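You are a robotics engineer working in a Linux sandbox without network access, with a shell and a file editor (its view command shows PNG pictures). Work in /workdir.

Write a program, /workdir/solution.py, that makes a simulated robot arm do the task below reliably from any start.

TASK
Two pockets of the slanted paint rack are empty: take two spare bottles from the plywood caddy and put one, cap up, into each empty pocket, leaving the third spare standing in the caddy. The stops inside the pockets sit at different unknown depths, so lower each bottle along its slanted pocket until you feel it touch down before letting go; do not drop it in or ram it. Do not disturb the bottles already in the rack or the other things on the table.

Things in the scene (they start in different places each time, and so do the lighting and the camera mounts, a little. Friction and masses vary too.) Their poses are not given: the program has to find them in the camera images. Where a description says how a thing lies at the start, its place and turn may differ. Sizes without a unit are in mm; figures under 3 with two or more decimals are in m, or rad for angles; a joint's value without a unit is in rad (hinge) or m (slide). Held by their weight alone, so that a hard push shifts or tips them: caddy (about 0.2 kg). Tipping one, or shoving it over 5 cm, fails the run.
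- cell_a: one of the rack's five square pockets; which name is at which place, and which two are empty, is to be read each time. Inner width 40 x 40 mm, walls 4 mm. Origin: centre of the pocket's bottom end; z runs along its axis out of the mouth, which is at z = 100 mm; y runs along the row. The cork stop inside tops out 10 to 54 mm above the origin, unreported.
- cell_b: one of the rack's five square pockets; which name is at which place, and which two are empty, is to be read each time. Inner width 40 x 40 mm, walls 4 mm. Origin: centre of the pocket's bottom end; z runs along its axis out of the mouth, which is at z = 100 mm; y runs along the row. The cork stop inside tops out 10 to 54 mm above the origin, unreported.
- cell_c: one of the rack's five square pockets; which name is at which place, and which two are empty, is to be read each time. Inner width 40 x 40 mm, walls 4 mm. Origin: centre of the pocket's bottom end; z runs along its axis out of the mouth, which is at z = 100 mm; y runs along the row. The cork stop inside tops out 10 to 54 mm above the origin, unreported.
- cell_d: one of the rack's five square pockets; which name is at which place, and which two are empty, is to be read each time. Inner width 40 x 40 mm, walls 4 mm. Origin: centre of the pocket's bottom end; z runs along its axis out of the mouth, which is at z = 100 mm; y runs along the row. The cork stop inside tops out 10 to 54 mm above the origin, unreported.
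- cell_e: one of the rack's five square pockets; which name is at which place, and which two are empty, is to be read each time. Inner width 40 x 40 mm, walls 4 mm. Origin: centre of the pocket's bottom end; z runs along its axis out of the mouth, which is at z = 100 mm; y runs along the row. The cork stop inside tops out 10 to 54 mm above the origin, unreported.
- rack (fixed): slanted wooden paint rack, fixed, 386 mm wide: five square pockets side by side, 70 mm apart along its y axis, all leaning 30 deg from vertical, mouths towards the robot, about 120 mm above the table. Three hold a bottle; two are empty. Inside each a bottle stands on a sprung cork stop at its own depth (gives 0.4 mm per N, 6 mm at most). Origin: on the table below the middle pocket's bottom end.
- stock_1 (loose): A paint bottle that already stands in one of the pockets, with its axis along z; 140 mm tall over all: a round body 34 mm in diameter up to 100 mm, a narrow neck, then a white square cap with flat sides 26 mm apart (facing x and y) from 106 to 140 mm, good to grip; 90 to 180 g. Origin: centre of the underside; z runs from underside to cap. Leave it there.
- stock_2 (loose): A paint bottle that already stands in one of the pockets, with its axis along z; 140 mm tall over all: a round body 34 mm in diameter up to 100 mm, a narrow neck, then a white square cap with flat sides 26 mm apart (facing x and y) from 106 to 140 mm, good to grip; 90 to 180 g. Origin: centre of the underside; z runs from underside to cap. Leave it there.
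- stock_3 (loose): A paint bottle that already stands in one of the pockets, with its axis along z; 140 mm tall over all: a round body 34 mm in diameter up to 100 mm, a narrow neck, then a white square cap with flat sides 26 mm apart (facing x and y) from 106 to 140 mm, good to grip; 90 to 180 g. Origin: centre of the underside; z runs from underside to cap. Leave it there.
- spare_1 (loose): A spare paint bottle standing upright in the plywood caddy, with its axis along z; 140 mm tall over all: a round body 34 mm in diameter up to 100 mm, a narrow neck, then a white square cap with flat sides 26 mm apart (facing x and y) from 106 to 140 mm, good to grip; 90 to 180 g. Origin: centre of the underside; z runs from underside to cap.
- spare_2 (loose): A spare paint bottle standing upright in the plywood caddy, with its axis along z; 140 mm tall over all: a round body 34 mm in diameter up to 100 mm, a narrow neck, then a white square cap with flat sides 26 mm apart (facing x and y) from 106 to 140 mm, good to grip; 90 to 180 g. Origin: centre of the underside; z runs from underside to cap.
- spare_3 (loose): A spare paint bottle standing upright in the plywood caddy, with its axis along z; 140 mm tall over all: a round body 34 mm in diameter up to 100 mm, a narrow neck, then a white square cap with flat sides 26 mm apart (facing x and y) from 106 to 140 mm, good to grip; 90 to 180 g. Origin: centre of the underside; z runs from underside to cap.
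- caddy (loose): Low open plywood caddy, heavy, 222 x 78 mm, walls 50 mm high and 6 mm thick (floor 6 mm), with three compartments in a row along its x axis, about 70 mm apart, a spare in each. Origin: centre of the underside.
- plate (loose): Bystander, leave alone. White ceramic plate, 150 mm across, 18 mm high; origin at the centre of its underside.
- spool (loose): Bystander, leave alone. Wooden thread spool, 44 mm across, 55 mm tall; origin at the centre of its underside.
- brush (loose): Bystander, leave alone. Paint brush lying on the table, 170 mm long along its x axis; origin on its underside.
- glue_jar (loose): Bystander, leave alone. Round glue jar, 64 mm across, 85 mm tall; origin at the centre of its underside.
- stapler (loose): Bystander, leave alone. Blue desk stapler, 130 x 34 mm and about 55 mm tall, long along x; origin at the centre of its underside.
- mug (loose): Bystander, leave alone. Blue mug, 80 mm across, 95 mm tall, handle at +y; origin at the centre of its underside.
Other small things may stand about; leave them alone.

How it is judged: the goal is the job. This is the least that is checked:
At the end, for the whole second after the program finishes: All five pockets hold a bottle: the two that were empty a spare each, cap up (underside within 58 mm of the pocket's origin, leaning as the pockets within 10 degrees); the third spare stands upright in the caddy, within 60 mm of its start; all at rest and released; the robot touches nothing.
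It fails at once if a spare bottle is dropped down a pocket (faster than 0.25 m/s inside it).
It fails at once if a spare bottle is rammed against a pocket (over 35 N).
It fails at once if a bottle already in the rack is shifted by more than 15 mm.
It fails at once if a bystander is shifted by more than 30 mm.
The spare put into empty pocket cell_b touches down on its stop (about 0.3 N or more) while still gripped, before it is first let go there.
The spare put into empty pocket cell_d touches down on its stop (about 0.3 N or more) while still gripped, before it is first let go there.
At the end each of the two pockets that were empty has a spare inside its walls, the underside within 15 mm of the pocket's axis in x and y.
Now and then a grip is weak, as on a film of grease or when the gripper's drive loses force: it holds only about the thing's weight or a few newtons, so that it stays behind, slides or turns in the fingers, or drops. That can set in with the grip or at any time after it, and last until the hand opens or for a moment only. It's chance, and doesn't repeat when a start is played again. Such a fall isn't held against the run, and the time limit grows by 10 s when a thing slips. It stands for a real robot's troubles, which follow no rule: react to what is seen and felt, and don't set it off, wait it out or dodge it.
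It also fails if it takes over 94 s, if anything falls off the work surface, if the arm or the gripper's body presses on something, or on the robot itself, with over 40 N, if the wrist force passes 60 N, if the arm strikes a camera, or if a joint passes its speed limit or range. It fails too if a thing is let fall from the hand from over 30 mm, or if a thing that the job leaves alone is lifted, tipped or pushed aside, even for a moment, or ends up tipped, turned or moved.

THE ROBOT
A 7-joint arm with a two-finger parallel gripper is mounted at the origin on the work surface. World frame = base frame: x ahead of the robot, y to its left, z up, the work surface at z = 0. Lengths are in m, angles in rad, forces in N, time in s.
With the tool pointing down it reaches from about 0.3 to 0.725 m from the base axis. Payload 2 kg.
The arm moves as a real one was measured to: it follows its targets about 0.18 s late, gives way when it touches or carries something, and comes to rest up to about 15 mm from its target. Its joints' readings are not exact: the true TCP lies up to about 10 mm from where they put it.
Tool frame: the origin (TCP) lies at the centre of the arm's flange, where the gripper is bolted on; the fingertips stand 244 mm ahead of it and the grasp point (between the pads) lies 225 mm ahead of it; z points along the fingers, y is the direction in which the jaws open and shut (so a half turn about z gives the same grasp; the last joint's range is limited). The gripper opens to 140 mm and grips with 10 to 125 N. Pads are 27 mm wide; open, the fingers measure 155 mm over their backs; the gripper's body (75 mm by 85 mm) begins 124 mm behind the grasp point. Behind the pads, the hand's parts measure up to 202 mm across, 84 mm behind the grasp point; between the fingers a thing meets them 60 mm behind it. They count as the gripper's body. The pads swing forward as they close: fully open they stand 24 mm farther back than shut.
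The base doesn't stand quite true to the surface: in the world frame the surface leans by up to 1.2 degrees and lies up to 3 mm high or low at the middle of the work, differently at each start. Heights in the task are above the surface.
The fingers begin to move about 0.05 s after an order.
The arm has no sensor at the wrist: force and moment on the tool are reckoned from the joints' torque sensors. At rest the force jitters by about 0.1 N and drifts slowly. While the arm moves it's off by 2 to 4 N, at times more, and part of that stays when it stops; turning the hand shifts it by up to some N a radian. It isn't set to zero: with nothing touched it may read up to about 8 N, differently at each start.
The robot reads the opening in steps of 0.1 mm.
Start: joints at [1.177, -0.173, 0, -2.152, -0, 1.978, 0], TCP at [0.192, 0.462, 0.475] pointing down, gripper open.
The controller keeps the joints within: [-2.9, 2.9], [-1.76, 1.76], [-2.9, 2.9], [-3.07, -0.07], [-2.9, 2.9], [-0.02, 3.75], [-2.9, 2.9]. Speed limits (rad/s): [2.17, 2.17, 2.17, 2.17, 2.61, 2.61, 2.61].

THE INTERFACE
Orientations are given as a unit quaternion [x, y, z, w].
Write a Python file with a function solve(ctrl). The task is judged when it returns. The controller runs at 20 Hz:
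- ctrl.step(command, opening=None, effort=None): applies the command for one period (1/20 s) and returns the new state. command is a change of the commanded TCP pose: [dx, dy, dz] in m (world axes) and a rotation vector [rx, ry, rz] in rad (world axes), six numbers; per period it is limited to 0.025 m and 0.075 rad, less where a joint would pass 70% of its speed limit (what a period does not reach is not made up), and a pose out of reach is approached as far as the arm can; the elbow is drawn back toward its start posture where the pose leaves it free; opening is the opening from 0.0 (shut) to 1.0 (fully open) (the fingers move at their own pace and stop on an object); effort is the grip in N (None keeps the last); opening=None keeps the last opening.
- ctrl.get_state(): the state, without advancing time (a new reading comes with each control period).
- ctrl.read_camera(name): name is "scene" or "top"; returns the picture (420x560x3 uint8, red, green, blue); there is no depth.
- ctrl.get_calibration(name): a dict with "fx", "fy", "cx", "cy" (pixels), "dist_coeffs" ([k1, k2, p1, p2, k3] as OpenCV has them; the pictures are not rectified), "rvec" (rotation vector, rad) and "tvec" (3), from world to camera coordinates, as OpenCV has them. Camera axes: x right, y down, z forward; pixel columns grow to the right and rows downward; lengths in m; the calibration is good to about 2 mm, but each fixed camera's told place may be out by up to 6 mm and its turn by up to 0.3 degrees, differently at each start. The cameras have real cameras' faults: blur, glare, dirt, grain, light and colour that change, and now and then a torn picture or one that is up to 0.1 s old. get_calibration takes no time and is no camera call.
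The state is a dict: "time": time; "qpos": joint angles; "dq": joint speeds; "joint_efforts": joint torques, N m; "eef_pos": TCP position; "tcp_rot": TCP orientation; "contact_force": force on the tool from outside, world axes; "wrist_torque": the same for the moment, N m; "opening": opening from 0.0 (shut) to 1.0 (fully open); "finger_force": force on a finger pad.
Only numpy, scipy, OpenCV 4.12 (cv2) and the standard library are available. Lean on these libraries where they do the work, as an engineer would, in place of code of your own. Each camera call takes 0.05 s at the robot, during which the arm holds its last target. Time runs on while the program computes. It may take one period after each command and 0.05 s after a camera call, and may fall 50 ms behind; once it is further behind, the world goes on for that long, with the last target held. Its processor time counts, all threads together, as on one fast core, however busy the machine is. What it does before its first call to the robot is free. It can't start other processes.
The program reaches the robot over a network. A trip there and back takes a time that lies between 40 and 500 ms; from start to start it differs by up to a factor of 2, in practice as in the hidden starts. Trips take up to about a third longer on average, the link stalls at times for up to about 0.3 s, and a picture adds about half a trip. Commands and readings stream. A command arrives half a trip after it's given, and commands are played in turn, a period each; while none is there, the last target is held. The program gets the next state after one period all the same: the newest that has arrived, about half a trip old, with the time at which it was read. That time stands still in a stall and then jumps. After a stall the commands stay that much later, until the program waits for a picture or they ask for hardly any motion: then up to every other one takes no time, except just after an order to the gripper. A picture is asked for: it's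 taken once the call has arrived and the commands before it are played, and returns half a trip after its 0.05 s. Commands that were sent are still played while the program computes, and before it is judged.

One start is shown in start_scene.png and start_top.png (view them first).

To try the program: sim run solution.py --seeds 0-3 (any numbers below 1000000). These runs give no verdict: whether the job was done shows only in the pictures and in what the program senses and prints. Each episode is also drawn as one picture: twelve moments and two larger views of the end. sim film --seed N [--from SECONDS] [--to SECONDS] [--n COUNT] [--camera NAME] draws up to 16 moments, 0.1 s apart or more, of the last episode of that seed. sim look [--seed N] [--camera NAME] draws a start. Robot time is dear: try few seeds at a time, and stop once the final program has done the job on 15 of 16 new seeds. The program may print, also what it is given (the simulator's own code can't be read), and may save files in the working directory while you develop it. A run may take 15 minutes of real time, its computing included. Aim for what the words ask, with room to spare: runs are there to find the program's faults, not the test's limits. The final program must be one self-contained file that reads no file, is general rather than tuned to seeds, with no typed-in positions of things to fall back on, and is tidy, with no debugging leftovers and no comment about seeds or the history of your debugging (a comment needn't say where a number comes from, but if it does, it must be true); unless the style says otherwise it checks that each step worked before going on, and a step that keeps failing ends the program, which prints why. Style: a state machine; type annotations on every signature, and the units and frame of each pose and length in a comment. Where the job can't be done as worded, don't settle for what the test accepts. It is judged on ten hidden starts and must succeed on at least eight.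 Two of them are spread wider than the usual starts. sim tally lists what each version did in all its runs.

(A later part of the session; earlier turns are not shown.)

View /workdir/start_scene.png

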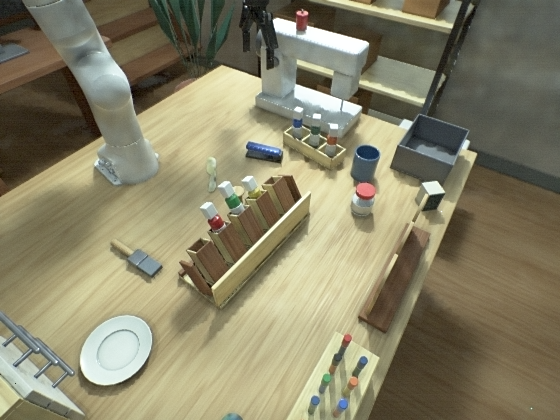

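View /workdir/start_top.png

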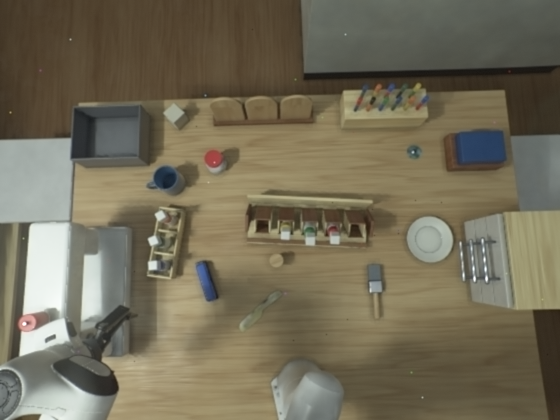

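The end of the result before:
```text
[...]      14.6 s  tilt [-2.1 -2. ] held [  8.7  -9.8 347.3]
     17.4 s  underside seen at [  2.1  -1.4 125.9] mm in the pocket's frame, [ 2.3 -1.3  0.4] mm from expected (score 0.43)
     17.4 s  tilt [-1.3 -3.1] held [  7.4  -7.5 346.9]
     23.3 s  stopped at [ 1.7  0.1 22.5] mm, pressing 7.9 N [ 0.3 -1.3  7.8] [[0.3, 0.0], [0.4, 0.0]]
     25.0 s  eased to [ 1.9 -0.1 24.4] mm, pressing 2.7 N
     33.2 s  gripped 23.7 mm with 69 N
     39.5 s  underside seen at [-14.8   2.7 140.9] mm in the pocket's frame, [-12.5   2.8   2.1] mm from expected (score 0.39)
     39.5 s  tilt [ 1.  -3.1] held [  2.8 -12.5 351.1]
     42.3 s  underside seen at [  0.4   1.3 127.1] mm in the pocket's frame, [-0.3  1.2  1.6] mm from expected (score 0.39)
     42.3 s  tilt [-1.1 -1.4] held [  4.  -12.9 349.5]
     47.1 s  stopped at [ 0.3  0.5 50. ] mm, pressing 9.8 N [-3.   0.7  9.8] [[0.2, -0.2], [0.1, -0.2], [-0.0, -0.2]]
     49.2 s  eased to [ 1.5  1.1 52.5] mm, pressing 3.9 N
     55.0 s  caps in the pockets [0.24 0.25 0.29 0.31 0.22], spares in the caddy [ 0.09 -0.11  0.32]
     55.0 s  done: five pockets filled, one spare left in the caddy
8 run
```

```bash
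cd /workdir; mkdir -p data/b1; cp data/run*.pkl data/b1/; cat > dev/heldview.py <<'E'
import sys,pickle,time,numpy as np,cv2
sys.path.insert(0,'/workdir');import solution as S
from scipy.spatial.transform import Rotation
np.set_printoptions(suppress=True)
def draw(v,im,w,c,z=7,R=26):
    c=np.round(c).astype(int);o=cv2.resize(im[c[1]-R:c[1]+R,c[0]-R:c[0]+R,::-1],None,fx=z,fy=z,interpolation=cv2.INTER_CUBIC)
    o=(o*(200/np.percentile(o,98))).clip(0,255).astype(np.uint8)
    for u in v.camera.project(w[0]): cv2.circle(o,tuple(np.round(((u-c+R+.5)*z-.5)*16).astype(int).tolist()),14,(0,255,0),-1,cv2.LINE_AA,4)
    return o
if __name__=='__main__':
  ims=[]
  for a in sys.argv[1:]:
    s,t0,t1=a.split(':')
    d=pickle.load(open(f'/workdir/data/{s}.pkl','rb'));P=d['pics'];C={n:S.Camera(n,d['cal'][n]) for n in d['cal']}
    rack=S.find_rack([S.View(C[p[0]],p[3]) for p in P[:2]]).frame
    for i in range(len(P)-1):
        st=P[i+1][2]
        if P[i+1][0]!='top' or st['opening']>.25 or not float(t0)<st['time']<float(t1):continue
        V=[S.View(C[p[0]],p[3]) for p in P[i:i+2]];T=S.Pose(Rotation.from_quat(st['tcp_rot']).as_matrix(),st['eef_pos'])
        b=S.find_held(V,T@S.Pose(S.FLIP,np.array([0,0,.353])));H=T.inverse()@b.frame;print(s,round(st['time'],1),round(b.score,2),(H.pos*1e3).round(1),np.degrees(H.rot[:2,2]).round(1))
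        ims.append(np.vstack([draw(v,p[3],S.place(b.frame,v.wire(S.held_wire,b.frame)),v.camera.project(b.frame.apply([0,0,.04]))) for v,p in zip(V,P[i:i+2])]))
  while len(ims)%5: ims.append(0*ims[0])
  cv2.imwrite('/tmp/a.png',np.vstack([np.hstack(ims[i:i+5]) for i in range(0,len(ims),5)]))
E
python3 dev/heldview.py run8:35:50 run9:40:50 run5:35:45 run11:35:45
```

View /tmp/a.png

```text
run8 40.1 0.43 [ -0.6  14.  352.2] [ 3.4 -4.2]
run8 43.1 0.47 [  8.1  10.4 352.6] [-2.6 -0.5]
run8 45.7 0.49 [  6.2  10.4 351.1] [ 0.7 -2.9]
run9 42.2 0.46 [  0.5   0.2 346.6] [-1.7  2.6]
run9 48.4 0.56 [ -0.6   3.1 346.2] [ 0.6 -0. ]
run5 36.0 0.42 [  4.   11.3 348.8] [-0.3  0.5]
run5 39.4 0.43 [  7.3  10.3 349.9] [-3.3  2.3]
run5 41.9 0.46 [  4.6  10.7 349.5] [0. 1.]
run11 38.9 0.39 [  2.8 -12.6 351. ] [ 0.9 -3. ]
run11 41.7 0.39 [  6.7 -18.4 348.2] [-5.8  7.9]
```

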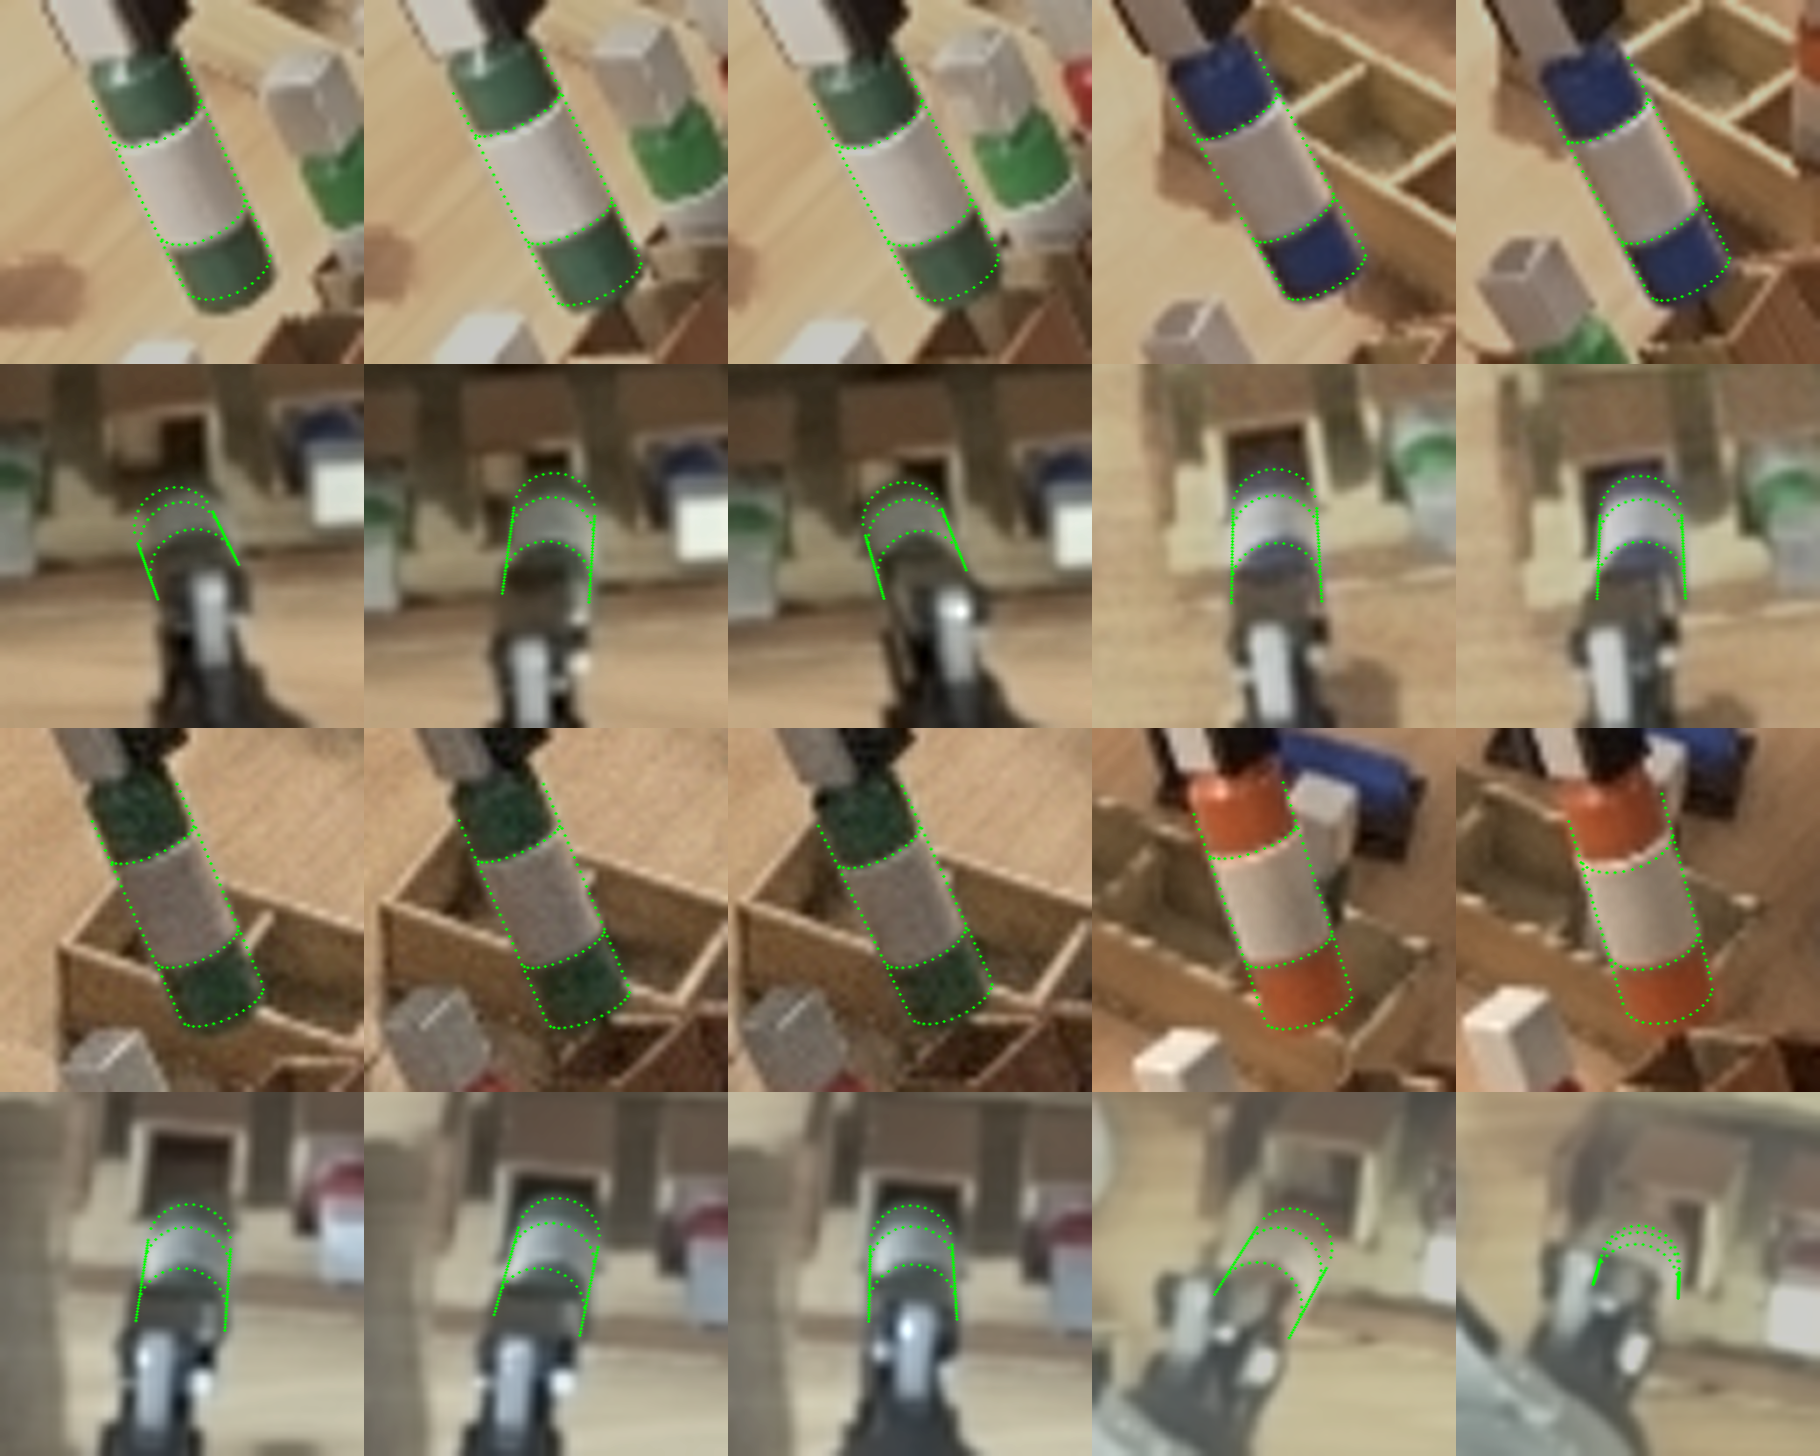

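```bash
cd /workdir; cat > dev/prior.py <<'E'
import sys,pickle,glob,numpy as np,cv2
sys.path.insert(0,'/workdir');import solution as S
from scipy.spatial.transform import Rotation
from multiprocessing import Pool
np.set_printoptions(suppress=True,linewidth=200)
def fit(V,g,lam,top,sc):
    def model(eye): return S.body_wire(eye,(0,.088 if np.hypot(*eye[:2])>.7*eye[2] else top))
    def prior(f): return -lam*np.log1p(np.sum(np.cross(f.rot[:,2],g.rot[:,2])**2)/sc**2)
    def polish(f):
        W=[v.wire(model,f) for v in V];mk=lambda q:S.nudge(f,q[:3],[q[3],q[4],0],.04)
        q,s=S.climb(lambda q:np.mean([v.match(S.place(mk(q),w)).mean() for v,w in zip(V,W)])+prior(mk(q)),np.array([.0015]*3+[.02]*2));return S.with_stripes(V,S.Sighting(mk(q),s),S.BODY_STRIPES)
    sh=S.grid(S.around(.025,.0025),S.around(.025,.0025),np.arange(-.035,.026,.0025))
    r=S.search(V,model,[S.nudge(g,np.zeros(3),t,.128) for t in S.grid(S.around(.1,.1),S.around(.1,.1),[0])],sh@g.rot.T,S.BODY_STRIPES)
    r=S.ranked(S.Sighting(x.frame,x.score+prior(x.frame)) for x in r)
    return polish(S.best_of(polish(x.frame) for x in r[:4]).frame)
CF=[(0,.088,.03),(0,.072,.03),(.01,.072,.03),(.025,.072,.03),(.025,.088,.03),(.05,.072,.03)]
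def one(fn):
    d=pickle.load(open(fn,'rb'));P=d['pics'];C={n:S.Camera(n,d['cal'][n]) for n in d['cal']};S.find_rack([S.View(C[p[0]],p[3]) for p in P[:2]]);G=[[]]
    for i in range(len(P)-1):
        st=P[i+1][2]
        if st['opening']>.25 and G[-1]: G.append([])
        if P[i+1][0]!='top' or st['opening']>.25:continue
        V=[S.View(C[p[0]],p[3]) for p in P[i:i+2]];T=S.Pose(Rotation.from_quat(st['tcp_rot']).as_matrix(),st['eef_pos']);o=[]
        for c in CF:
            b=fit(V,T@S.Pose(S.FLIP,np.array([0,0,.353])),*c);H=T.inverse()@b.frame;o.append([*H.pos*1e3,*np.degrees(H.rot[:2,2]),*[v.match(S.place(b.frame,S.body_wire(b.frame.inverse().apply(v.camera.centre),(0,.072)))).mean() for v in V],V[1].stripes(b.frame,S.BODY_STRIPES[:2],np.zeros((1,3)))[0]])
        G[-1].append(o)
    return [np.array(g) for g in G if g]
G=sum(Pool(4).map(one,glob.glob('/workdir/data/b1/*.pkl')),[])
D=np.concatenate([np.diff(g,axis=0) for g in G if len(g)>1]);A=np.concatenate(G);print(len(D))
for i,c in enumerate(CF): print(c,'rms',np.sqrt((D[:,i,:5]**2).mean(0)).round(2),'max',abs(D[:,i,:5]).max(0).round(1),'tilt sd',A[:,i,3:5].std(0).round(1))
print(np.sort(A[:,3,5]).round(2),np.sort(A[:,3,6]).round(2),np.sort(A[:,3,7]).round(1))
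E
OMP_NUM_THREADS=1 python3 dev/prior.py
```

```text
12
(0, 0.088, 0.03) rms [3.41 2.66 1.92 3.22 3.44] max [8.2 4.4 6.2 6.9 9.1] tilt sd [1.9 2.4]
(0, 0.072, 0.03) rms [2.8  2.41 0.92 2.3  2.43] max [6.8 3.6 1.9 4.1 4. ] tilt sd [1.4 2.5]
(0.01, 0.072, 0.03) rms [1.77 1.55 0.76 0.85 0.88] max [3.2 3.5 1.2 1.9 2.1] tilt sd [0.7 1.2]
(0.025, 0.072, 0.03) rms [1.57 1.56 0.84 0.5  0.64] max [2.8 3.4 1.4 1.2 2.1] tilt sd [0.4 0.6]
(0.025, 0.088, 0.03) rms [1.49 1.67 0.84 0.55 0.69] max [2.7 3.5 1.3 1.3 2.3] tilt sd [0.4 0.5]
(0.05, 0.072, 0.03) rms [1.38 1.25 1.   0.24 0.1 ] max [2.3 2.  1.8 0.7 0.2] tilt sd [0.2 0.2]
[0.34 0.34 0.36 0.36 0.39 0.39 0.39 0.4  0.41 0.41 0.42 0.42 0.42 0.42 0.42 0.43 0.43 0.43 0.44 0.45 0.45 0.46 0.46 0.46 0.46 0.47 0.47 0.47 0.48 0.49 0.49 0.49 0.5  0.51 0.53 0.53] [0.15 0.16 0.17 0.18 0.19 0.19 0.19 0.19 0.22 0.22 0.24 0.24 0.25 0.27 0.27 0.29 0.29 0.3  0.3  0.33 0.33 0.33 0.34 0.34 0.34 0.35 0.35 0.35 0.36 0.38 0.4  0.42 0.44 0.45 0.47 0.52] [0.7 0.9 1.  1.  1.  1.  1.  1.  1.  1.  1.  1.  1.  1.  1.  1.  1.  1.  1.  1.  1.  1.  1.  1.  1.  1.  1.  1.  1.  1.  1.  1.  1.  1.  1.  1. ]
```

```bash
cd /workdir; cp solution.py dev/v1.py; cat > /tmp/e.py <<'E'
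from ed import *
# ---- models
between('def held_wire','def finger_wire','''def held_wire(eye: Array) -> Wire:
    """What shows of a bottle below the fingers, which hide more end on (m, bottle frame)."""
    return body_wire(eye, (0.0, 0.088 if np.hypot(*eye[:2]) > 0.7 * eye[2] else 0.072))


def whole_wire(eye: Array) -> Wire:
    """A bottle that is in full view (m, bottle frame)."""
    return join([cap_wire(eye), visible(body_wire(eye, (0.0, BODY_TOP)), eye, [CAP])])


''')
rep('''           pivot: float = 0.0, blurred: bool = False) -> Sighting:
    """Fit a model near a pose (world); steps (3 m, 3 rad, its own axes) of 0 stay fixed."""''','''           pivot: float = 0.0, blurred: bool = False,
           cost: Callable[[Pose], float] = lambda frame: 0.0) -> Sighting:
    """Fit a model near a pose (world), less a cost for unlikely poses.

    steps (3 m, 3 rad, its own axes) are the scales of the search; those of 0 stay fixed.
    """''')
rep('''        return np.mean([v.match(place(frame, w), blurred).mean() for v, w in zip(views, wires)])
''','''        matches = [view.match(place(frame, wire), blurred).mean() for view, wire in zip(views, wires)]
        return np.mean(matches) - cost(frame)
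''')
rep('''    def match_shifted(''','''    def evidence(self, model: Model, frame: Pose) -> float:
        """Mean evidence for a model at a pose (world)."""
        return self.match(place(frame, self.wire(model, frame))).mean()

    def match_shifted(''')
rep('''    def stripes(self, bottle: Pose, heights: Sequence[float], shifts: Array) -> Array:''','''    def stripes(self, bottle: Pose, heights: Sequence[float], shifts: Array = np.zeros((1, 3))) -> Array:''')
between('def with_stripes','def find_rack','''def judge_bottle(views: Sequence[View], model: Model, bottle: Pose,
                 stripes: Sequence[float]) -> Sighting:
    """Score a bottle's pose (world) by its edges and by how well its stripes show."""
    return Sighting(bottle, np.mean([view.evidence(model, bottle)
                                     + STRIPE_WEIGHT * view.stripes(bottle, stripes)[0] for view in views]))


''')
rep("scores += 0.1 * np.mean","scores += STRIPE_WEIGHT * np.mean")
rep('''@dataclass(frozen=True)
class Sighting:''','''STRIPE_WEIGHT = 0.1  # of a bottle's stripes in a score, beside its edges


@dataclass(frozen=True)
class Sighting:''')
between('def cap_in_pocket','    shifts = grid','''def find_in_pocket(views: Sequence[View], pocket: Pose) -> Sighting:
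    """A bottle (world) at any depth in a pocket (world), by its cap."""
''')
rep("shifts @ pocket.rot.T)[0].score","shifts @ pocket.rot.T)[0]")
between("    side_on = ","\n\ndef fit_caddy","    return judge_bottle(views[:1], spare_wire, spare.frame, UPPER_STRIPES)\n")
between('''
    def beside_rack''','    return best_of(fit_caddy','''    guesses = sweep_table(views[1], caddy_rim(0.014), np.radians(np.arange(-90, 90, 4)),
                          lambda points: in_reach(points, 0.78) & ~over_rack(rack, points, 0.03))
''')
rep('''def judge_bottle''','''def over_rack(rack: Pose, points: Array, margin: float) -> Array:
    """Which points (m, world) lie above the rack's base, or within a margin (m) of that."""
    x, y, _ = np.moveaxis(rack.inverse().apply(points), -1, 0)
    return (np.abs(x + 0.018) < 0.070 + margin) & (np.abs(y) < 0.193 + margin)


def over_caddy(caddy: Pose, points: Array, margin: float) -> Array:
    """Which points (m, world) lie above the caddy, or within a margin (m) of that."""
    return np.all(np.abs(caddy.inverse().apply(points)[..., :2]) < np.add(CADDY_HALF, margin), axis=-1)


def judge_bottle''')
between('def find_held','# --------------------------------------------------------------------------- the arm','''def find_held(views: Sequence[View], guess: Pose, likely: Array, jaw_play: float) -> Sighting:
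    """The held bottle's pose (world) near a guess; it may have slid or turned in the fingers.

    likely holds its axes (world) if it has not turned, jaw_play the turn (rad) about the jaws'
    axis that would be no surprise. The pictures alone leave its tilt unsure.
    """

    def cost(frame: Pose) -> float:
        tilt = likely.T @ frame.rot[:, 2]
        return 0.03 * np.log1p((tilt[0] / jaw_play) ** 2 + (tilt[1] / 0.03) ** 2)

    def polish(found: Sighting) -> Sighting:
        frame = refine(views, held_wire, found.frame, [0.0015] * 3 + [0.02, 0.02, 0], 0.04, cost=cost).frame
        return Sighting(frame, judge_bottle(views, held_wire, frame, BODY_STRIPES).score - cost(frame))

    shifts = grid(around(0.020, 0.0025), around(0.020, 0.0025), np.arange(-0.035, 0.026, 0.0025))
    guesses = [nudge(guess, np.zeros(3), tilt, GRIP_HEIGHT)
               for tilt in grid(around(0.2, 0.1), around(0.4, 0.1), [0.0])]
    rough = search(views, held_wire, guesses, shifts @ guess.rot.T, BODY_STRIPES)
    likeliest = ranked(Sighting(found.frame, found.score - cost(found.frame)) for found in rough)
    best = polish(best_of(polish(found) for found in likeliest[:3] + rough[:2]))
    return judge_bottle(views, held_wire, best.frame, BODY_STRIPES)


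def fit_cap_turn(views: Sequence[View], bottle: Pose) -> Pose:
    """A bottle's pose (world) with the turn about its axis that suits its cap best."""
    options = [bottle @ pose(yaw=yaw) for yaw in np.radians(np.arange(-45, 45, 6))]
    return search(views, cap_wire, options, grid(*[around(0.002, 0.002)] * 3))[0].frame


def find_leaning(views: Sequence[View], caddy: Pose, x: float) -> Sighting:
    """A bottle (world) leaning on a wall of the compartment at x (m, caddy frame)."""
    middle = caddy @ pose(x, 0.0, CADDY_WALL + 0.006)
    guesses = [nudge(middle @ pose(yaw=yaw), np.zeros(3), tilt * EY, 0.02)
               for yaw, tilt in grid(np.radians(np.arange(0, 360, 22.5)), [0.35, 0.55])]
    shifts = grid(around(0.018, 0.003), around(0.018, 0.003), around(0.006, 0.003))
    found = []
    for guess in search(views, spare_wire, guesses, shifts, UPPER_STRIPES)[:3]:
        frame = refine(views, spare_wire, guess.frame, [0.002] * 3 + [0.08, 0.08, 0], 0.09).frame
        found.append(judge_bottle(views[:1], spare_wire, fit_cap_turn(views, frame), UPPER_STRIPES))
    return best_of(found)


def find_on_table(views: Sequence[View], before: Sequence[View], height: float,
                  allowed: Callable[[Array], Array]) -> Sighting:
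    """A bottle (world) that stands or lies on the table at z = height (m) and wasn't there before.

    A lying bottle's x axis points up.
    """
    lying = Pose(turn(-np.pi / 2 * EY), np.array([0.06, 0.0, BODY_RADIUS]))  # about its middle
    sweeps = [  # bottle in a level frame, its wire from above, yaws, fitting steps, stripes' views
        (lying, place(lying, whole_wire(EX))[:, ::2], np.arange(0, 360, 6), [0.06, 0, 0], 2),
        (pose(), rectangle(CAP_HALF, CAP_HALF, CAP_SPAN[1], 0.005), np.arange(0, 90, 15), [0, 0, 0.1], 1)]
    found = []
    for bottle, wire, yaws, turns, count in sweeps:
        for spot in sweep_table(views[1], wire, np.radians(yaws), allowed)[:16]:
            guess = (spot.frame @ bottle).shifted(height * EZ)
            shifts = grid(*[around(0.009, 0.003)] * 3)
            guess = search(views, whole_wire, [guess], shifts, BODY_STRIPES)[0].frame
            frame = refine(views, whole_wire, guess, [0.002] * 3 + turns, 0.06).frame
            now, then = (judge_bottle(v[:count], whole_wire, frame, BODY_STRIPES).score
                         for v in (views, before))
            found.append(Sighting(frame, now - max(then, 0.0)))
    return best_of(found)


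''')
# ---- arm
rep('''def twist(start''','''def wrist_span(tool: Pose) -> float:
    """About how far (m) the wrist is from the shoulder at a tool pose (world)."""
    along, outward = tool.rot[:, 2], unit(tool.pos * (1, 1, 0))
    wrist = tool.pos - 0.107 * along - 0.088 * unit(outward - (outward @ along) * along)
    return np.linalg.norm(wrist - SHOULDER_HEIGHT * EZ)


def twist(start''')
rep('''# Motion and touch.''','''# Arm (m).
SHOULDER_HEIGHT = 0.333
LEAST_SPAN = 0.215  # from shoulder to wrist, with the elbow nearly at its limit

# Motion and touch.''')
between("        values = np.array([np.r_[p.pos, turn_between","        times = np.r_",'''        quats = Rotation.from_matrix([p.rot for p in keys]).as_quat()
        quats[1:] *= np.cumprod(np.where((quats[1:] * quats[:-1]).sum(1) < 0, -1, 1))[:, None]
        values = np.c_[[p.pos for p in keys], quats]
        legs = np.array([twist(start, end) for start, end in zip(keys, keys[1:])])
        seconds = np.maximum(np.linalg.norm(legs[:, :3], axis=1) / speed,
                             np.linalg.norm(legs[:, 3:], axis=1) / TURN_SPEED)
''')
rep("        return [Pose(turn(s[3:]) @ keys[0].rot, s[:3]) @ GRASP.inverse() for s in samples[1:]]",
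"""        rots = Rotation.from_quat(samples[1:, 3:]).as_matrix()
        return [Pose(rot, pos) @ GRASP.inverse() for rot, pos in zip(rots, samples[1:, :3])]""")
between("TOUCH_FORCE =","CARRY_HEIGHT",'''TURN_SPEED = 0.9  # rad/s
TOUCH_FORCE = 4.5  # N: may be a touch, or the force reading's error
SEATED_FORCE = 9.0  # N: surely a touch
RIM_TOUCH = 0.103  # m, pocket z at which a bottle is seen when it is felt on the rim
''')
between("class State(Enum)","def solve","@@JOB@@")
rep("@@JOB@@",'''class State(Enum):
    SURVEY = auto()
    CHOOSE = auto()
    REACH = auto()
    GRIP = auto()
    LIFT = auto()
    CARRY = auto()
    AIM = auto()
    LOWER = auto()
    BACK_OUT = auto()
    RELEASE = auto()
    REVIEW = auto()
    DONE = auto()


def grip_pose(pitch: float) -> Pose:
    """The tool in the bottle frame, pitched (rad) from end on towards the bottle's x."""
    return Pose(FLIP @ turn(-pitch * EY), GRIP_HEIGHT * EZ) @ GRASP.inverse()


def raised(tool: Pose) -> Pose:
    """A tool pose (world) raised, if need be, to clear everything that stands on the table."""
    return tool.shifted(max(0.0, CLEAR_HEIGHT - tool.apply(GRASP.pos)[2]) * EZ)


def facing(bottle: Pose, direction: Array) -> Pose:
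    """A bottle's pose (world), in quarter turns about its axis, with x nearest a direction."""
    return max((bottle @ pose(yaw=k * np.pi / 2) for k in range(4)), key=lambda p: p.rot[:, 0] @ direction)


class Job:
    """The state machine: each state's method does one step, checks it and names the next."""

    MOST_VISITS = {State.AIM: 16, State.LOWER: 12, State.BACK_OUT: 10}  # any other state: 6
    RIM_RETRIES = 0.003 * np.array(  # m, along and across the scene camera's line of sight
        [(0, 0), (0, 0), (1, 0), (-1, 0), (0, 1), (0, -1), (2, 0), (-2, 0)])

    def __init__(self, ctrl: Any) -> None:
        self.ctrl = ctrl
        self.arm = Arm(ctrl)
        self.cameras = [Camera(name, ctrl.get_calibration(name)) for name in ("scene", "top")]
        self.home = self.arm.tool  # world; here the arm hides nothing from the cameras
        self.first_views: list[View] = []
        self.rack = self.caddy = pose()  # world
        self.empty: list[int] = []  # indices into POCKETS, in the order of filling
        self.spares: list[Pose] = []  # world: those not yet touched, nearest first
        self.offset = np.zeros(3)  # m, world: a place as the cameras see it, less the arm's reading
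        # The bottle that is being worked on:
        self.bottle = pose()  # world, where it is taken from
        self.pitch = 0.0  # rad between the fingers and its axis
        self.wanted = pose()  # the tool that grips it, in the world as the cameras see it
        self.held = pose()  # tool frame, such that the arm's reading puts it where it is seen
        self.in_pocket = False  # it is taken where it slid into its pocket
        self.rim_touches = 0
        self.rest = np.zeros(3)  # N, world: the force reading with nothing touched

    def run(self) -> None:
        state, visits = State.SURVEY, dict.fromkeys(State, 0)
        while state is not State.DONE:
            visits[state] += 1
            if visits[state] > self.MOST_VISITS.get(state, 6):
                raise StepFailed(f"{state.name} keeps failing")
            state = getattr(self, state.name.lower())()

    # ---- helpers
    def say(self, message: str) -> None:
        print(f"{self.ctrl.get_state()['time']:5.1f} s  {message}")

    def look(self, cameras: int = 2) -> list[View]:
        """Views from the scene camera and the top one; a median hides grain and torn pictures."""
        shots = [[self.ctrl.read_camera(c.name) for _ in range(3)] for c in self.cameras[:cameras]]
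        self.arm.state = self.ctrl.get_state()
        return [View(c, np.sort(s, axis=0)[1]) for c, s in zip(self.cameras, shots)]

    @property
    def pocket(self) -> Pose:
        """The pocket being filled (world)."""
        return self.rack @ POCKETS[self.empty[0]]

    def dropped(self) -> bool:
        return self.arm.gap < CAP_HALF

    def grip_is_weak(self) -> bool:
        return self.arm.state["finger_force"] < 0.4 * GRIP_FORCE

    def pressure(self, samples: int = 2) -> float:
        """How hard the bottle is pushed back along the pocket (N)."""
        return (self.arm.force(samples) - self.rest) @ self.pocket.rot[:, 2]

    def underside(self, tool: Pose) -> Array:
        """Where the held bottle's underside is (m, pocket frame) at a tool pose (world)."""
        return self.pocket.inverse().apply(tool.apply(self.held.pos))

    def expect_held(self, tool: Pose) -> None:
        """Take the bottle to sit in the hand as it was gripped, at a tool pose (world)."""
        self.held = tool.inverse() @ (tool @ grip_pose(self.pitch).inverse()).shifted(self.offset)

    def in_line(self, height: float, aside: Sequence[float] = (0.0, 0.0)) -> Pose:
        """Tool pose (world) that has the bottle's underside at a height and aside (m, pocket frame).

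        The hand stays clear of the neighbours: end on, its jaws stand across the row; pitched,
        it leans out of the row.
        """
        yaws = [0.0] if self.pitch else [np.pi / 2, -np.pi / 2]
        options = [self.pocket @ pose(*aside, height, yaw) @ self.held.inverse() for yaw in yaws]
        return min(options, key=lambda p: np.linalg.norm(turn_between(self.arm.goal.rot, p.rot)))

    def plan(self, bottle: Pose, pitch: float, in_pocket: bool = False) -> None:
        """Make a bottle (world) the next to be gripped, with a pitch (rad)."""
        self.bottle, self.pitch, self.in_pocket, self.rim_touches = bottle, pitch, in_pocket, 0
        self.wanted = bottle @ grip_pose(pitch)

    def plan_standing(self, bottle: Pose) -> None:
        """Grip a bottle (world) end on, unless its pocket is too near for the wrist that way."""
        end_on = [self.pocket @ pose(z=z) @ grip_pose(0.0) for z in np.linspace(0.0, 0.16, 5)]
        cramped = min(wrist_span(tool) for tool in end_on) < LEAST_SPAN
        self.plan(facing(bottle, self.caddy.rot[:, 0]), np.radians(20.0) if cramped else 0.0)

    def plan_lying(self, bottle: Pose) -> None:
        """Grip a lying bottle (world) as nearly end on as the wrist and the things about allow."""
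        heading = np.arctan2(-bottle.rot[1, 2], -bottle.rot[0, 2])  # rad, of the tool's x
        bearing = np.arctan2(bottle.pos[1], bottle.pos[0])
        reachable = np.clip(heading, max(bearing, 0.0) - 2.7, min(bearing, 0.0) + 2.7)  # last joint
        bottle = nudge(bottle, 0.011 * EX, (reachable - heading) * EX, GRIP_HEIGHT)  # tips off the table
        for pitch in np.radians([45.0, 60.0, 75.0]):
            tool = bottle @ grip_pose(pitch)
            hand = tool.apply(np.outer(np.linspace(0.0, 0.16, 5), EZ))
            blocked = (over_rack(self.rack, hand, 0.06) & (hand[:, 2] < 0.25)
                       | over_caddy(self.caddy, hand, 0.04) & (hand[:, 2] < 0.18))
            if wrist_span(tool) > LEAST_SPAN + 0.01 and not blocked.any():
                self.plan(bottle, pitch)
                return
        raise StepFailed("the fallen bottle lies where the hand cannot get at it")

    def find_stray(self, views: Sequence[View]) -> Sighting:
        """The spare (world) that is neither in a pocket nor known to stand in the caddy."""
        taken = [self.caddy.inverse().apply(spare.pos)[0] for spare in self.spares]
        free = [x for x in COMPARTMENTS if all(abs(x - other) > 0.035 for other in taken)]
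        standing = best_of(find_spare(views, self.caddy, x) for x in free)
        if standing.score > 1.5 * SPARE_SEEN:
            return standing

        def open_table(points: Array) -> Array:
            return (in_reach(points, 0.72) & (points[..., 0] > 0.1)
                    & ~over_rack(self.rack, points, 0.02) & ~over_caddy(self.caddy, points, 0.015))

        height = (self.rack.pos[2] + self.caddy.pos[2]) / 2
        return best_of([standing, find_on_table(views, self.first_views, height, open_table),
                        *(find_leaning(views, self.caddy, x) for x in free)])

    # ---- states
    def survey(self) -> State:
        """Find the rack with its empty pockets, and the caddy with its spares."""
        views = self.first_views = self.look()
        rack = find_rack(views)
        caddy = find_caddy(views, rack.frame)
        self.rack, self.caddy = rack.frame, caddy.frame
        caps = np.array([find_in_pocket(views, self.rack @ pocket).score for pocket in POCKETS])
        spares = [find_spare(views, self.caddy, x) for x in COMPARTMENTS]
        self.say(f"rack at {self.rack.pos.round(3)} m (score {rack.score:.2f}, caps {caps.round(2)}), "
                 f"caddy at {self.caddy.pos.round(3)} m (score {caddy.score:.2f}, "
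                 f"spares {np.round([spare.score for spare in spares], 2)})")
        order = np.argsort(caps)
        seen = [spare.frame for spare in spares if spare.score > SPARE_SEEN]
        if min(rack.score, caddy.score) < SEEN or caps[order[2]] - caps[order[1]] < 0.04 or len(seen) < 2:
            return State.SURVEY
        self.empty = sorted(order[:2])
        self.spares = sorted(seen, key=lambda spare: np.linalg.norm(spare.pos))
        self.spares += [spare.frame for spare in spares if spare.score <= SPARE_SEEN]
        # The spares' seen height is off mostly by the cameras' error: the table is near z = 0.
        self.offset = 0.6 * (np.mean([spare.pos[2] for spare in seen]) - CADDY_WALL) * EZ
        return State.CHOOSE

    def choose(self) -> State:
        """Take on the nearest spare."""
        self.plan_standing(self.spares.pop(0))
        return State.REACH

    def reach(self) -> State:
        """Bring the open fingers in front of the cap and see where they really are."""
        arm = self.arm
        above = self.wanted.shifted(-self.offset) @ pose(z=-0.060)
        stops = [raised(arm.goal), raised(above), above]
        if self.wanted.rot[0, 0] < 0.0:  # turn the way that the last joint can go
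            halfway = (stops[0].apply(GRASP.pos) + stops[1].apply(GRASP.pos)) / 2
            stops.insert(1, Pose(FLIP, halfway) @ GRASP.inverse())
        arm.order_fingers(PICK_OPENING, GRIP_FORCE)
        arm.travel(stops, 0.35)
        if arm.settle(GRASP.pos, 0.004, 0.6) > 0.020 and arm.settle(GRASP.pos, 0.004, 1.5) > 0.020:
            raise StepFailed("the bottle is out of the arm's reach")
        arm.hold(0.15)
        view = self.look(cameras=1)[0]
        fingers = find_fingers(view, arm.tool, arm.gap, self.offset)
        if fingers.score > FINGERS_SEEN:
            self.offset = fingers.frame.pos - arm.tool.pos
        self.say(f"the arm's reading is {(1000 * self.offset).round(1)} mm off (score {fingers.score:.2f})")
        return State.GRIP

    def grip(self) -> State:
        """Move the fingers in around the cap and close on it."""
        arm, grasp = self.arm, self.wanted.shifted(-self.offset)
        along = grasp.rot[:, 2]
        arm.start_here()
        rest = arm.force(8)
        way = arm.path([grasp @ pose(z=-0.045), grasp], 0.05)
        if not arm.steer(way, GRASP.pos, along, lambda: (rest - arm.force()) @ along > 8.0):
            short = twist(arm.tool, grasp)[:3] @ along
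            self.say(f"the fingers met something {1000 * short:.0f} mm early")
            grasp = grasp @ pose(z=-short - (0.006 if short < 0.012 else 0.040))
            arm.steer(arm.path([grasp], 0.05), GRASP.pos, along)
            if short >= 0.012:
                return State.REVIEW
        arm.settle(GRASP.pos, 0.002, 1.0)
        for _ in range(3):
            arm.close_fingers(2 * CAP_HALF)
            self.say(f"gripped {1000 * arm.gap:.1f} mm with {arm.state['finger_force']:.0f} N")
            if self.dropped() or not self.grip_is_weak():
                break
            arm.move_fingers(0.045, 0.10)
            arm.hold(0.3)
        if self.grip_is_weak() or not -0.005 < arm.gap - 2 * CAP_HALF < 0.004:
            return self.let_stand()
        self.expect_held(grasp)
        self.rest = rest
        return State.LOWER if self.in_pocket else State.LIFT

    def let_stand(self) -> State:
        """Open the fingers and draw them back from a bottle that rests where it was."""
        arm = self.arm
        arm.move_fingers(PICK_OPENING, 0.08)
        arm.steer(arm.path([arm.goal @ pose(z=-0.050)], 0.10), GRASP.pos, arm.goal.rot[:, 2])
        return State.REVIEW

    def lift(self) -> State:
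        """Draw the bottle out of the caddy, or up from the table."""
        arm, start = self.arm, self.arm.goal
        axis = self.bottle.rot[:, 2]
        out = start.shifted(0.050 * (axis if axis[2] > 0.5 else EZ))
        up = out.shifted((CARRY_HEIGHT + GRIP_HEIGHT - out.apply(GRASP.pos)[2]) * EZ)
        if arm.travel([out, up], 0.20, halt=self.grip_is_weak):
            return State.CARRY
        arm.hold(0.3)
        if self.dropped():
            self.say("the bottle slid out of the fingers as it was lifted")
            return State.REVIEW
        if not self.grip_is_weak():
            arm.travel([up], 0.15)
            return State.CARRY
        self.say("the grip has gone weak: putting the bottle back")
        rest = arm.force(5)
        arm.steer(arm.path([start.shifted(0.020 * EZ), start], 0.06), GRASP.pos, EZ,
                  lambda: self.dropped() or (arm.force() - rest)[2] > SEATED_FORCE)
        arm.hold(0.3)
        return State.REVIEW if self.dropped() else self.let_stand()

    def carry(self) -> State:
        """Take the bottle upright along the front of the rack, then line it up with the pocket."""
        arm = self.arm
        self.expect_held(self.in_line(MOUTH))
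        hover = self.in_line(MOUTH + 0.040)
        start = self.rack.inverse().apply(arm.goal.apply(GRASP.pos))  # m, rack frame, like the corners
        corners = [np.array([LANE, POCKETS[self.empty[0]].pos[1], start[2]])]
        if start[0] > LANE:
            corners.insert(0, np.array([LANE, start[1] - np.sign(start[1]) * 0.02, start[2]]))
        shares = np.cumsum(np.linalg.norm(np.diff([start, *corners], axis=0), axis=1))
        swing = turn_between(arm.goal.rot, turn(LEAN * self.rack.rot[:, 1]) @ hover.rot)
        stops = [Pose(turn(swing * share / shares[-1]) @ arm.goal.rot, self.rack.apply(corner))
                 @ GRASP.inverse() for share, corner in zip(shares, corners)]
        if not arm.travel(stops + [hover], 0.25, halt=self.dropped):
            self.say("the bottle slid out of the fingers on the way")
            return State.REVIEW
        arm.settle(self.held.pos, 0.004, 0.7)
        return State.AIM

    def locate_held(self) -> Sighting:
        """See the held bottle (world).

        Where the top camera's view is blocked or has misled, the scene camera's line of sight
        to the bottle is cut at the expected place, or at the height felt on the rim.
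        """
        views = self.look(cameras=1 if self.pitch or self.rim_touches else 2)
        tool = self.arm.tool
        expected, likely = tool @ self.held, tool.rot @ grip_pose(self.pitch).rot.T
        jaw_play = 0.10 if self.pitch else 0.03  # rad; pitched, the bottle's weight turns it
        found = find_held(views, expected, likely, jaw_play)
        if len(views) == 2:
            if judge_bottle(views[1:], held_wire, found.frame, BODY_STRIPES[:2]).score > 1.5 * SEEN:
                return found
            found = find_held(views[:1], expected, likely, jaw_play)
        ray = unit(found.frame.pos - views[0].camera.centre)
        normal = self.pocket.rot[:, 2] if self.rim_touches else ray
        slide = (expected.pos - found.frame.pos) @ normal / (ray @ normal)
        return Sighting(found.frame.shifted(np.clip(slide, -0.05, 0.05) * ray), found.score)

    def aim(self) -> State:
        """See how the bottle sits in the hand; after a large correction, look again."""
        arm = self.arm
        arm.hold(0.25)
        bottle = self.locate_held()
        if self.dropped():
            self.say("the bottle slid out of the fingers above the pocket")
            return State.REVIEW
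        if bottle.score < HELD_SEEN:
            self.say(f"the held bottle is not made out (score {bottle.score:.2f})")
            arm.steer(arm.path([arm.goal.shifted(0.012 * EZ)], 0.05), self.held.pos, EZ)
            return State.AIM
        self.held = arm.tool.inverse() @ bottle.frame
        seen = self.underside(arm.tool)
        askew = np.linalg.norm(np.cross(bottle.frame.rot[:, 2], self.pocket.rot[:, 2]))  # rad
        self.say(f"underside at {(1000 * seen).round(1)} mm in the pocket's frame, "
                 f"{np.degrees(askew):.1f} deg askew (score {bottle.score:.2f})")
        arm.start_here()
        if np.hypot(*seen[:2]) < 0.015 and MOUTH + 0.012 < seen[2] < MOUTH + 0.060 and askew < 0.08:
            return State.LOWER
        arm.steer(arm.path([self.in_line(MOUTH + 0.028)], 0.05), self.held.pos, self.pocket.rot[:, 2])
        if arm.settle(self.held.pos, 0.003, 1.0) > 0.015:
            raise StepFailed("the arm cannot line the bottle up with the pocket")
        return State.AIM

    def lower(self) -> State:
        """Slide the bottle down the pocket until something bears it."""
        arm, point, axis = self.arm, self.held.pos, self.pocket.rot[:, 2]
        sight = unit(self.pocket.inverse().apply(self.cameras[0].centre) * (1, 1, 0))
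        aside = (self.RIM_RETRIES[self.rim_touches] @ [sight, np.cross(EZ, sight)])[:2]
        if not self.in_pocket:
            arm.steer(arm.path([self.in_line(RIM_TOUCH + 0.014, aside)], 0.04), point, axis)
            self.rest = arm.force(8)
        height = self.underside(arm.goal)[2]
        while height > STOP_SPAN[0] - 0.035 and not self.dropped():
            here = self.underside(arm.tool)
            if self.pressure(3) > (SEATED_FORCE if here[2] < MOUTH - 0.010 else TOUCH_FORCE + 1.0):
                break
            if here[2] > RIM_TOUCH - 0.002:  # enter only while on the axis
                speed = np.interp(np.linalg.norm(here[:2] - aside), [0.001, 0.0025], [0.018, 0.003])
            else:
                speed = 0.040 if MOUTH - 0.008 > height > STOP_SPAN[1] + 0.006 else 0.020
            height -= PERIOD * (min(speed, 0.010) if self.pressure() > TOUCH_FORCE else speed)
            arm.steer([self.in_line(height, aside)], point, axis, gain=1.0 if here[2] > MOUTH else 0.6)
        arm.hold(0.25)
        if self.dropped():
            self.say("the bottle slid out of the fingers at the pocket")
            self.withdraw()
            return State.REVIEW
        here = self.underside(arm.tool)
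        self.say(f"borne at {(1000 * here).round(1)} mm with {self.pressure(3):.1f} N")
        if here[2] < STOP_SPAN[1] + 0.008 and self.pressure(3) > TOUCH_FORCE:
            return State.RELEASE
        return State.BACK_OUT

    def back_out(self) -> State:
        """Draw back a bottle that did not reach the stop; the rim tells how high it really is."""
        arm, axis = self.arm, self.pocket.rot[:, 2]
        here = self.underside(arm.tool)
        self.in_pocket = False
        if abs(here[2] - RIM_TOUCH) < 0.015 and self.pressure(3) > TOUCH_FORCE:
            self.held = self.held.shifted(arm.tool.rot.T @ axis * (RIM_TOUCH - here[2]))
            self.rim_touches += 1
            if self.rim_touches == len(self.RIM_RETRIES):
                raise StepFailed("the bottle does not go into the pocket")
        arm.steer(arm.path([self.in_line(MOUTH + 0.028)], 0.06), self.held.pos, axis)
        arm.hold(0.2)
        return State.AIM

    def withdraw(self) -> None:
        """Open the fingers and draw them back along the pocket's axis, past the other caps."""
        arm, axis = self.arm, self.pocket.rot[:, 2]
        arm.move_fingers(RELEASE_OPENING - (0.008 if self.pitch else 0.0), 0.10)
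        arm.hold(0.1)
        height = self.pocket.inverse().apply(arm.goal.apply(GRASP.pos))[2]
        arm.steer(arm.path([arm.goal.shifted(max(0.245 - height, 0.06) * axis)], 0.12, 0.5), GRASP.pos, axis)

    def release(self) -> State:
        """Ease the stop's spring, let go gently and see that the bottle has stayed."""
        arm, axis = self.arm, self.pocket.rot[:, 2]
        pressed = self.underside(arm.tool)[2]
        arm.steer(arm.path([arm.goal.shifted(0.025 * axis)], 0.014), self.held.pos, axis,
                  lambda: self.pressure() < 0.7 * SEATED_FORCE
                  or self.underside(arm.tool)[2] > pressed + 0.002, gain=0.0)
        arm.hold(0.15)
        self.say(f"eased {1e3*(self.underside(arm.tool)[2]-pressed):.1f} {self.pressure():.1f}")
        arm.move_fingers(arm.gap + 0.004, 0.010)
        arm.move_fingers(arm.gap + 0.008, 0.030)
        self.withdraw()
        cap = find_in_pocket(self.look(cameras=1), self.pocket)
        self.say(f"let go; its cap shows in the pocket with score {cap.score:.2f}")
        self.empty.pop(0)
        if self.empty:
            return State.CHOOSE if cap.score > SEEN else State.REVIEW
        short_of_time = arm.state["time"] > TIME_LIMIT - 8.0
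        return State.DONE if short_of_time and cap.score > SEEN else State.REVIEW

    def review(self) -> State:
        """Get out of the cameras' way and see what is still to be done."""
        arm = self.arm
        arm.order_fingers(PICK_OPENING, GRIP_FORCE)
        stops = [raised(arm.goal), raised(self.home)]
        if arm.goal.rot[0, 0] < 0.0:  # turn the way that the last joint can go
            stops.insert(1, Pose(FLIP, stops[0].apply(GRASP.pos)) @ GRASP.inverse())
        arm.travel(stops, 0.40)
        arm.hold(0.2)
        views = self.look()
        self.caddy = fit_caddy(views, self.caddy).frame
        caps = [find_in_pocket(views, self.rack @ pocket) for pocket in POCKETS]
        self.say(f"caps in the pockets {np.round([cap.score for cap in caps], 2)}")
        if self.empty and caps[self.empty[0]].score > SEEN:
            self.say("the bottle slid into its pocket: gripping it to feel that it is on the stop")
            self.plan(facing(caps[self.empty[0]].frame, self.rack.rot[:, 1]), 0.0, in_pocket=True)
            return State.REACH
        self.empty = [i for i, cap in enumerate(caps) if cap.score < SEEN]
        if not self.empty:
            left = best_of(find_spare(views, self.caddy, x) for x in COMPARTMENTS)
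            if left.score < SPARE_SEEN:
                raise StepFailed("the pockets are filled, but the third spare is not seen in the caddy")
            return State.DONE
        if len(self.spares) > len(self.empty):
            return State.CHOOSE
        stray = self.find_stray(views)
        self.say(f"the loose spare is at {stray.frame.pos.round(3)} m, its axis along "
                 f"{stray.frame.rot[:, 2].round(2)} (score {stray.score:.2f})")
        if stray.score < SPARE_SEEN:
            raise StepFailed("a spare that slipped is nowhere to be seen")
        (self.plan_standing if stray.frame.rot[2, 2] > 0.5 else self.plan_lying)(stray.frame)
        return State.REACH


''')
rep("PERIOD = 0.05  # s\n","TIME_LIMIT = 94.0  # s\nPERIOD = 0.05  # s\n")
save()
E
PYTHONPATH=dev python3 /tmp/e.py; python3 dev/off.py | tail -8; python3 - <<'E'
import pickle,glob,numpy as np,solution as S
from scipy.spatial.transform import Rotation
for f in sorted(glob.glob('data/b1/*')):
    L=[l[3] for l in pickle.load(open(f,'rb'))['log']];x=min(L,key=lambda x:x['qpos'][3]);q4=x['qpos'][3]
    print(f,x['qpos'].round(2),round(S.wrist_span(S.Pose(Rotation.from_quat(x['tcp_rot']).as_matrix(),x['eef_pos'])),3),round((.261-.2566*np.cos(np.pi+q4+.466))**.5,3),np.abs([x['qpos'][6] for x in L]).max().round(2))
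E
```

```text
  1.0 s  rack at [ 0.627  0.034 -0.005] m (score 0.26, caps [0.25 0.05 0.38 0.37 0.05]), caddy at [ 0.43   0.34  -0.015] m (score 0.37, spares [0.46 0.49 0.42])
12 State.CHOOSE 1.15 [-0.1  0.4 -7.6]
  1.2 s  rack at [ 0.662 -0.073  0.002] m (score 0.28, caps [0.29 0.01 0.27 0.3  0.06]), caddy at [ 0.505  0.353 -0.   ] m (score 0.28, spares [0.45 0.44 0.34])
13 State.CHOOSE 1.17 [ 0.   1.3 -5.6]
  1.1 s  rack at [ 0.549 -0.118  0.002] m (score 0.24, caps [ 0.31  0.4  -0.01  0.01  0.39]), caddy at [ 0.459  0.268 -0.005] m (score 0.28, spares [0.44 0.38 0.41])
14 State.CHOOSE 1.12 [-0.4  0.1  8.7]
  1.0 s  rack at [ 0.602 -0.031 -0.007] m (score 0.28, caps [0.34 0.33 0.02 0.04 0.4 ]), caddy at [ 0.524  0.331 -0.008] m (score 0.31, spares [0.48 0.46 0.43])
15 State.CHOOSE 1.1 [  0.8   0.3 -10.4]
data/b1/run0.pkl [-0.04 -1.01 -0.33 -2.95 -0.46  2.46 -1.38] 0.236 0.241 2.23
data/b1/run1.pkl [ 0.03 -0.69 -0.18 -2.86  0.08  2.74  1.2 ] 0.271 0.27 2.5
data/b1/run10.pkl [-0.11 -0.65 -0.34 -2.77 -0.15  2.62 -1.75] 0.299 0.299 1.97
data/b1/run11.pkl [ 0.01 -0.57 -0.27 -2.69 -0.25  2.63 -1.44] 0.322 0.324 1.61
data/b1/run2.pkl [ 0.09 -1.03 -0.15 -2.99 -0.41  2.48 -1.16] 0.223 0.227 1.22
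data/b1/run3.pkl [ 0.13 -0.55 -0.07 -2.7  -0.1   2.68  1.68] 0.32 0.32 1.69
data/b1/run4.pkl [-0.05 -0.6  -0.12 -2.69 -0.18  2.59 -1.42] 0.323 0.324 1.47
data/b1/run5.pkl [-0.08 -0.72 -0.09 -2.83 -0.02  2.63  1.51] 0.279 0.278 2.09
data/b1/run6.pkl [ 0.34 -0.83 -0.03 -2.79 -0.02  2.36  1.01] 0.292 0.292 1.6
data/b1/run7.pkl [-0.16 -0.71  0.02 -2.85 -0.06  2.7  -1.53] 0.273 0.272 1.53
data/b1/run8.pkl [ 0.09 -0.46  0.05 -2.7  -0.16  2.83  1.75] 0.32 0.321 1.75
data/b1/run9.pkl [ 0.17 -0.5   0.04 -2.82 -0.13  2.82  1.78] 0.283 0.283 1.81
```

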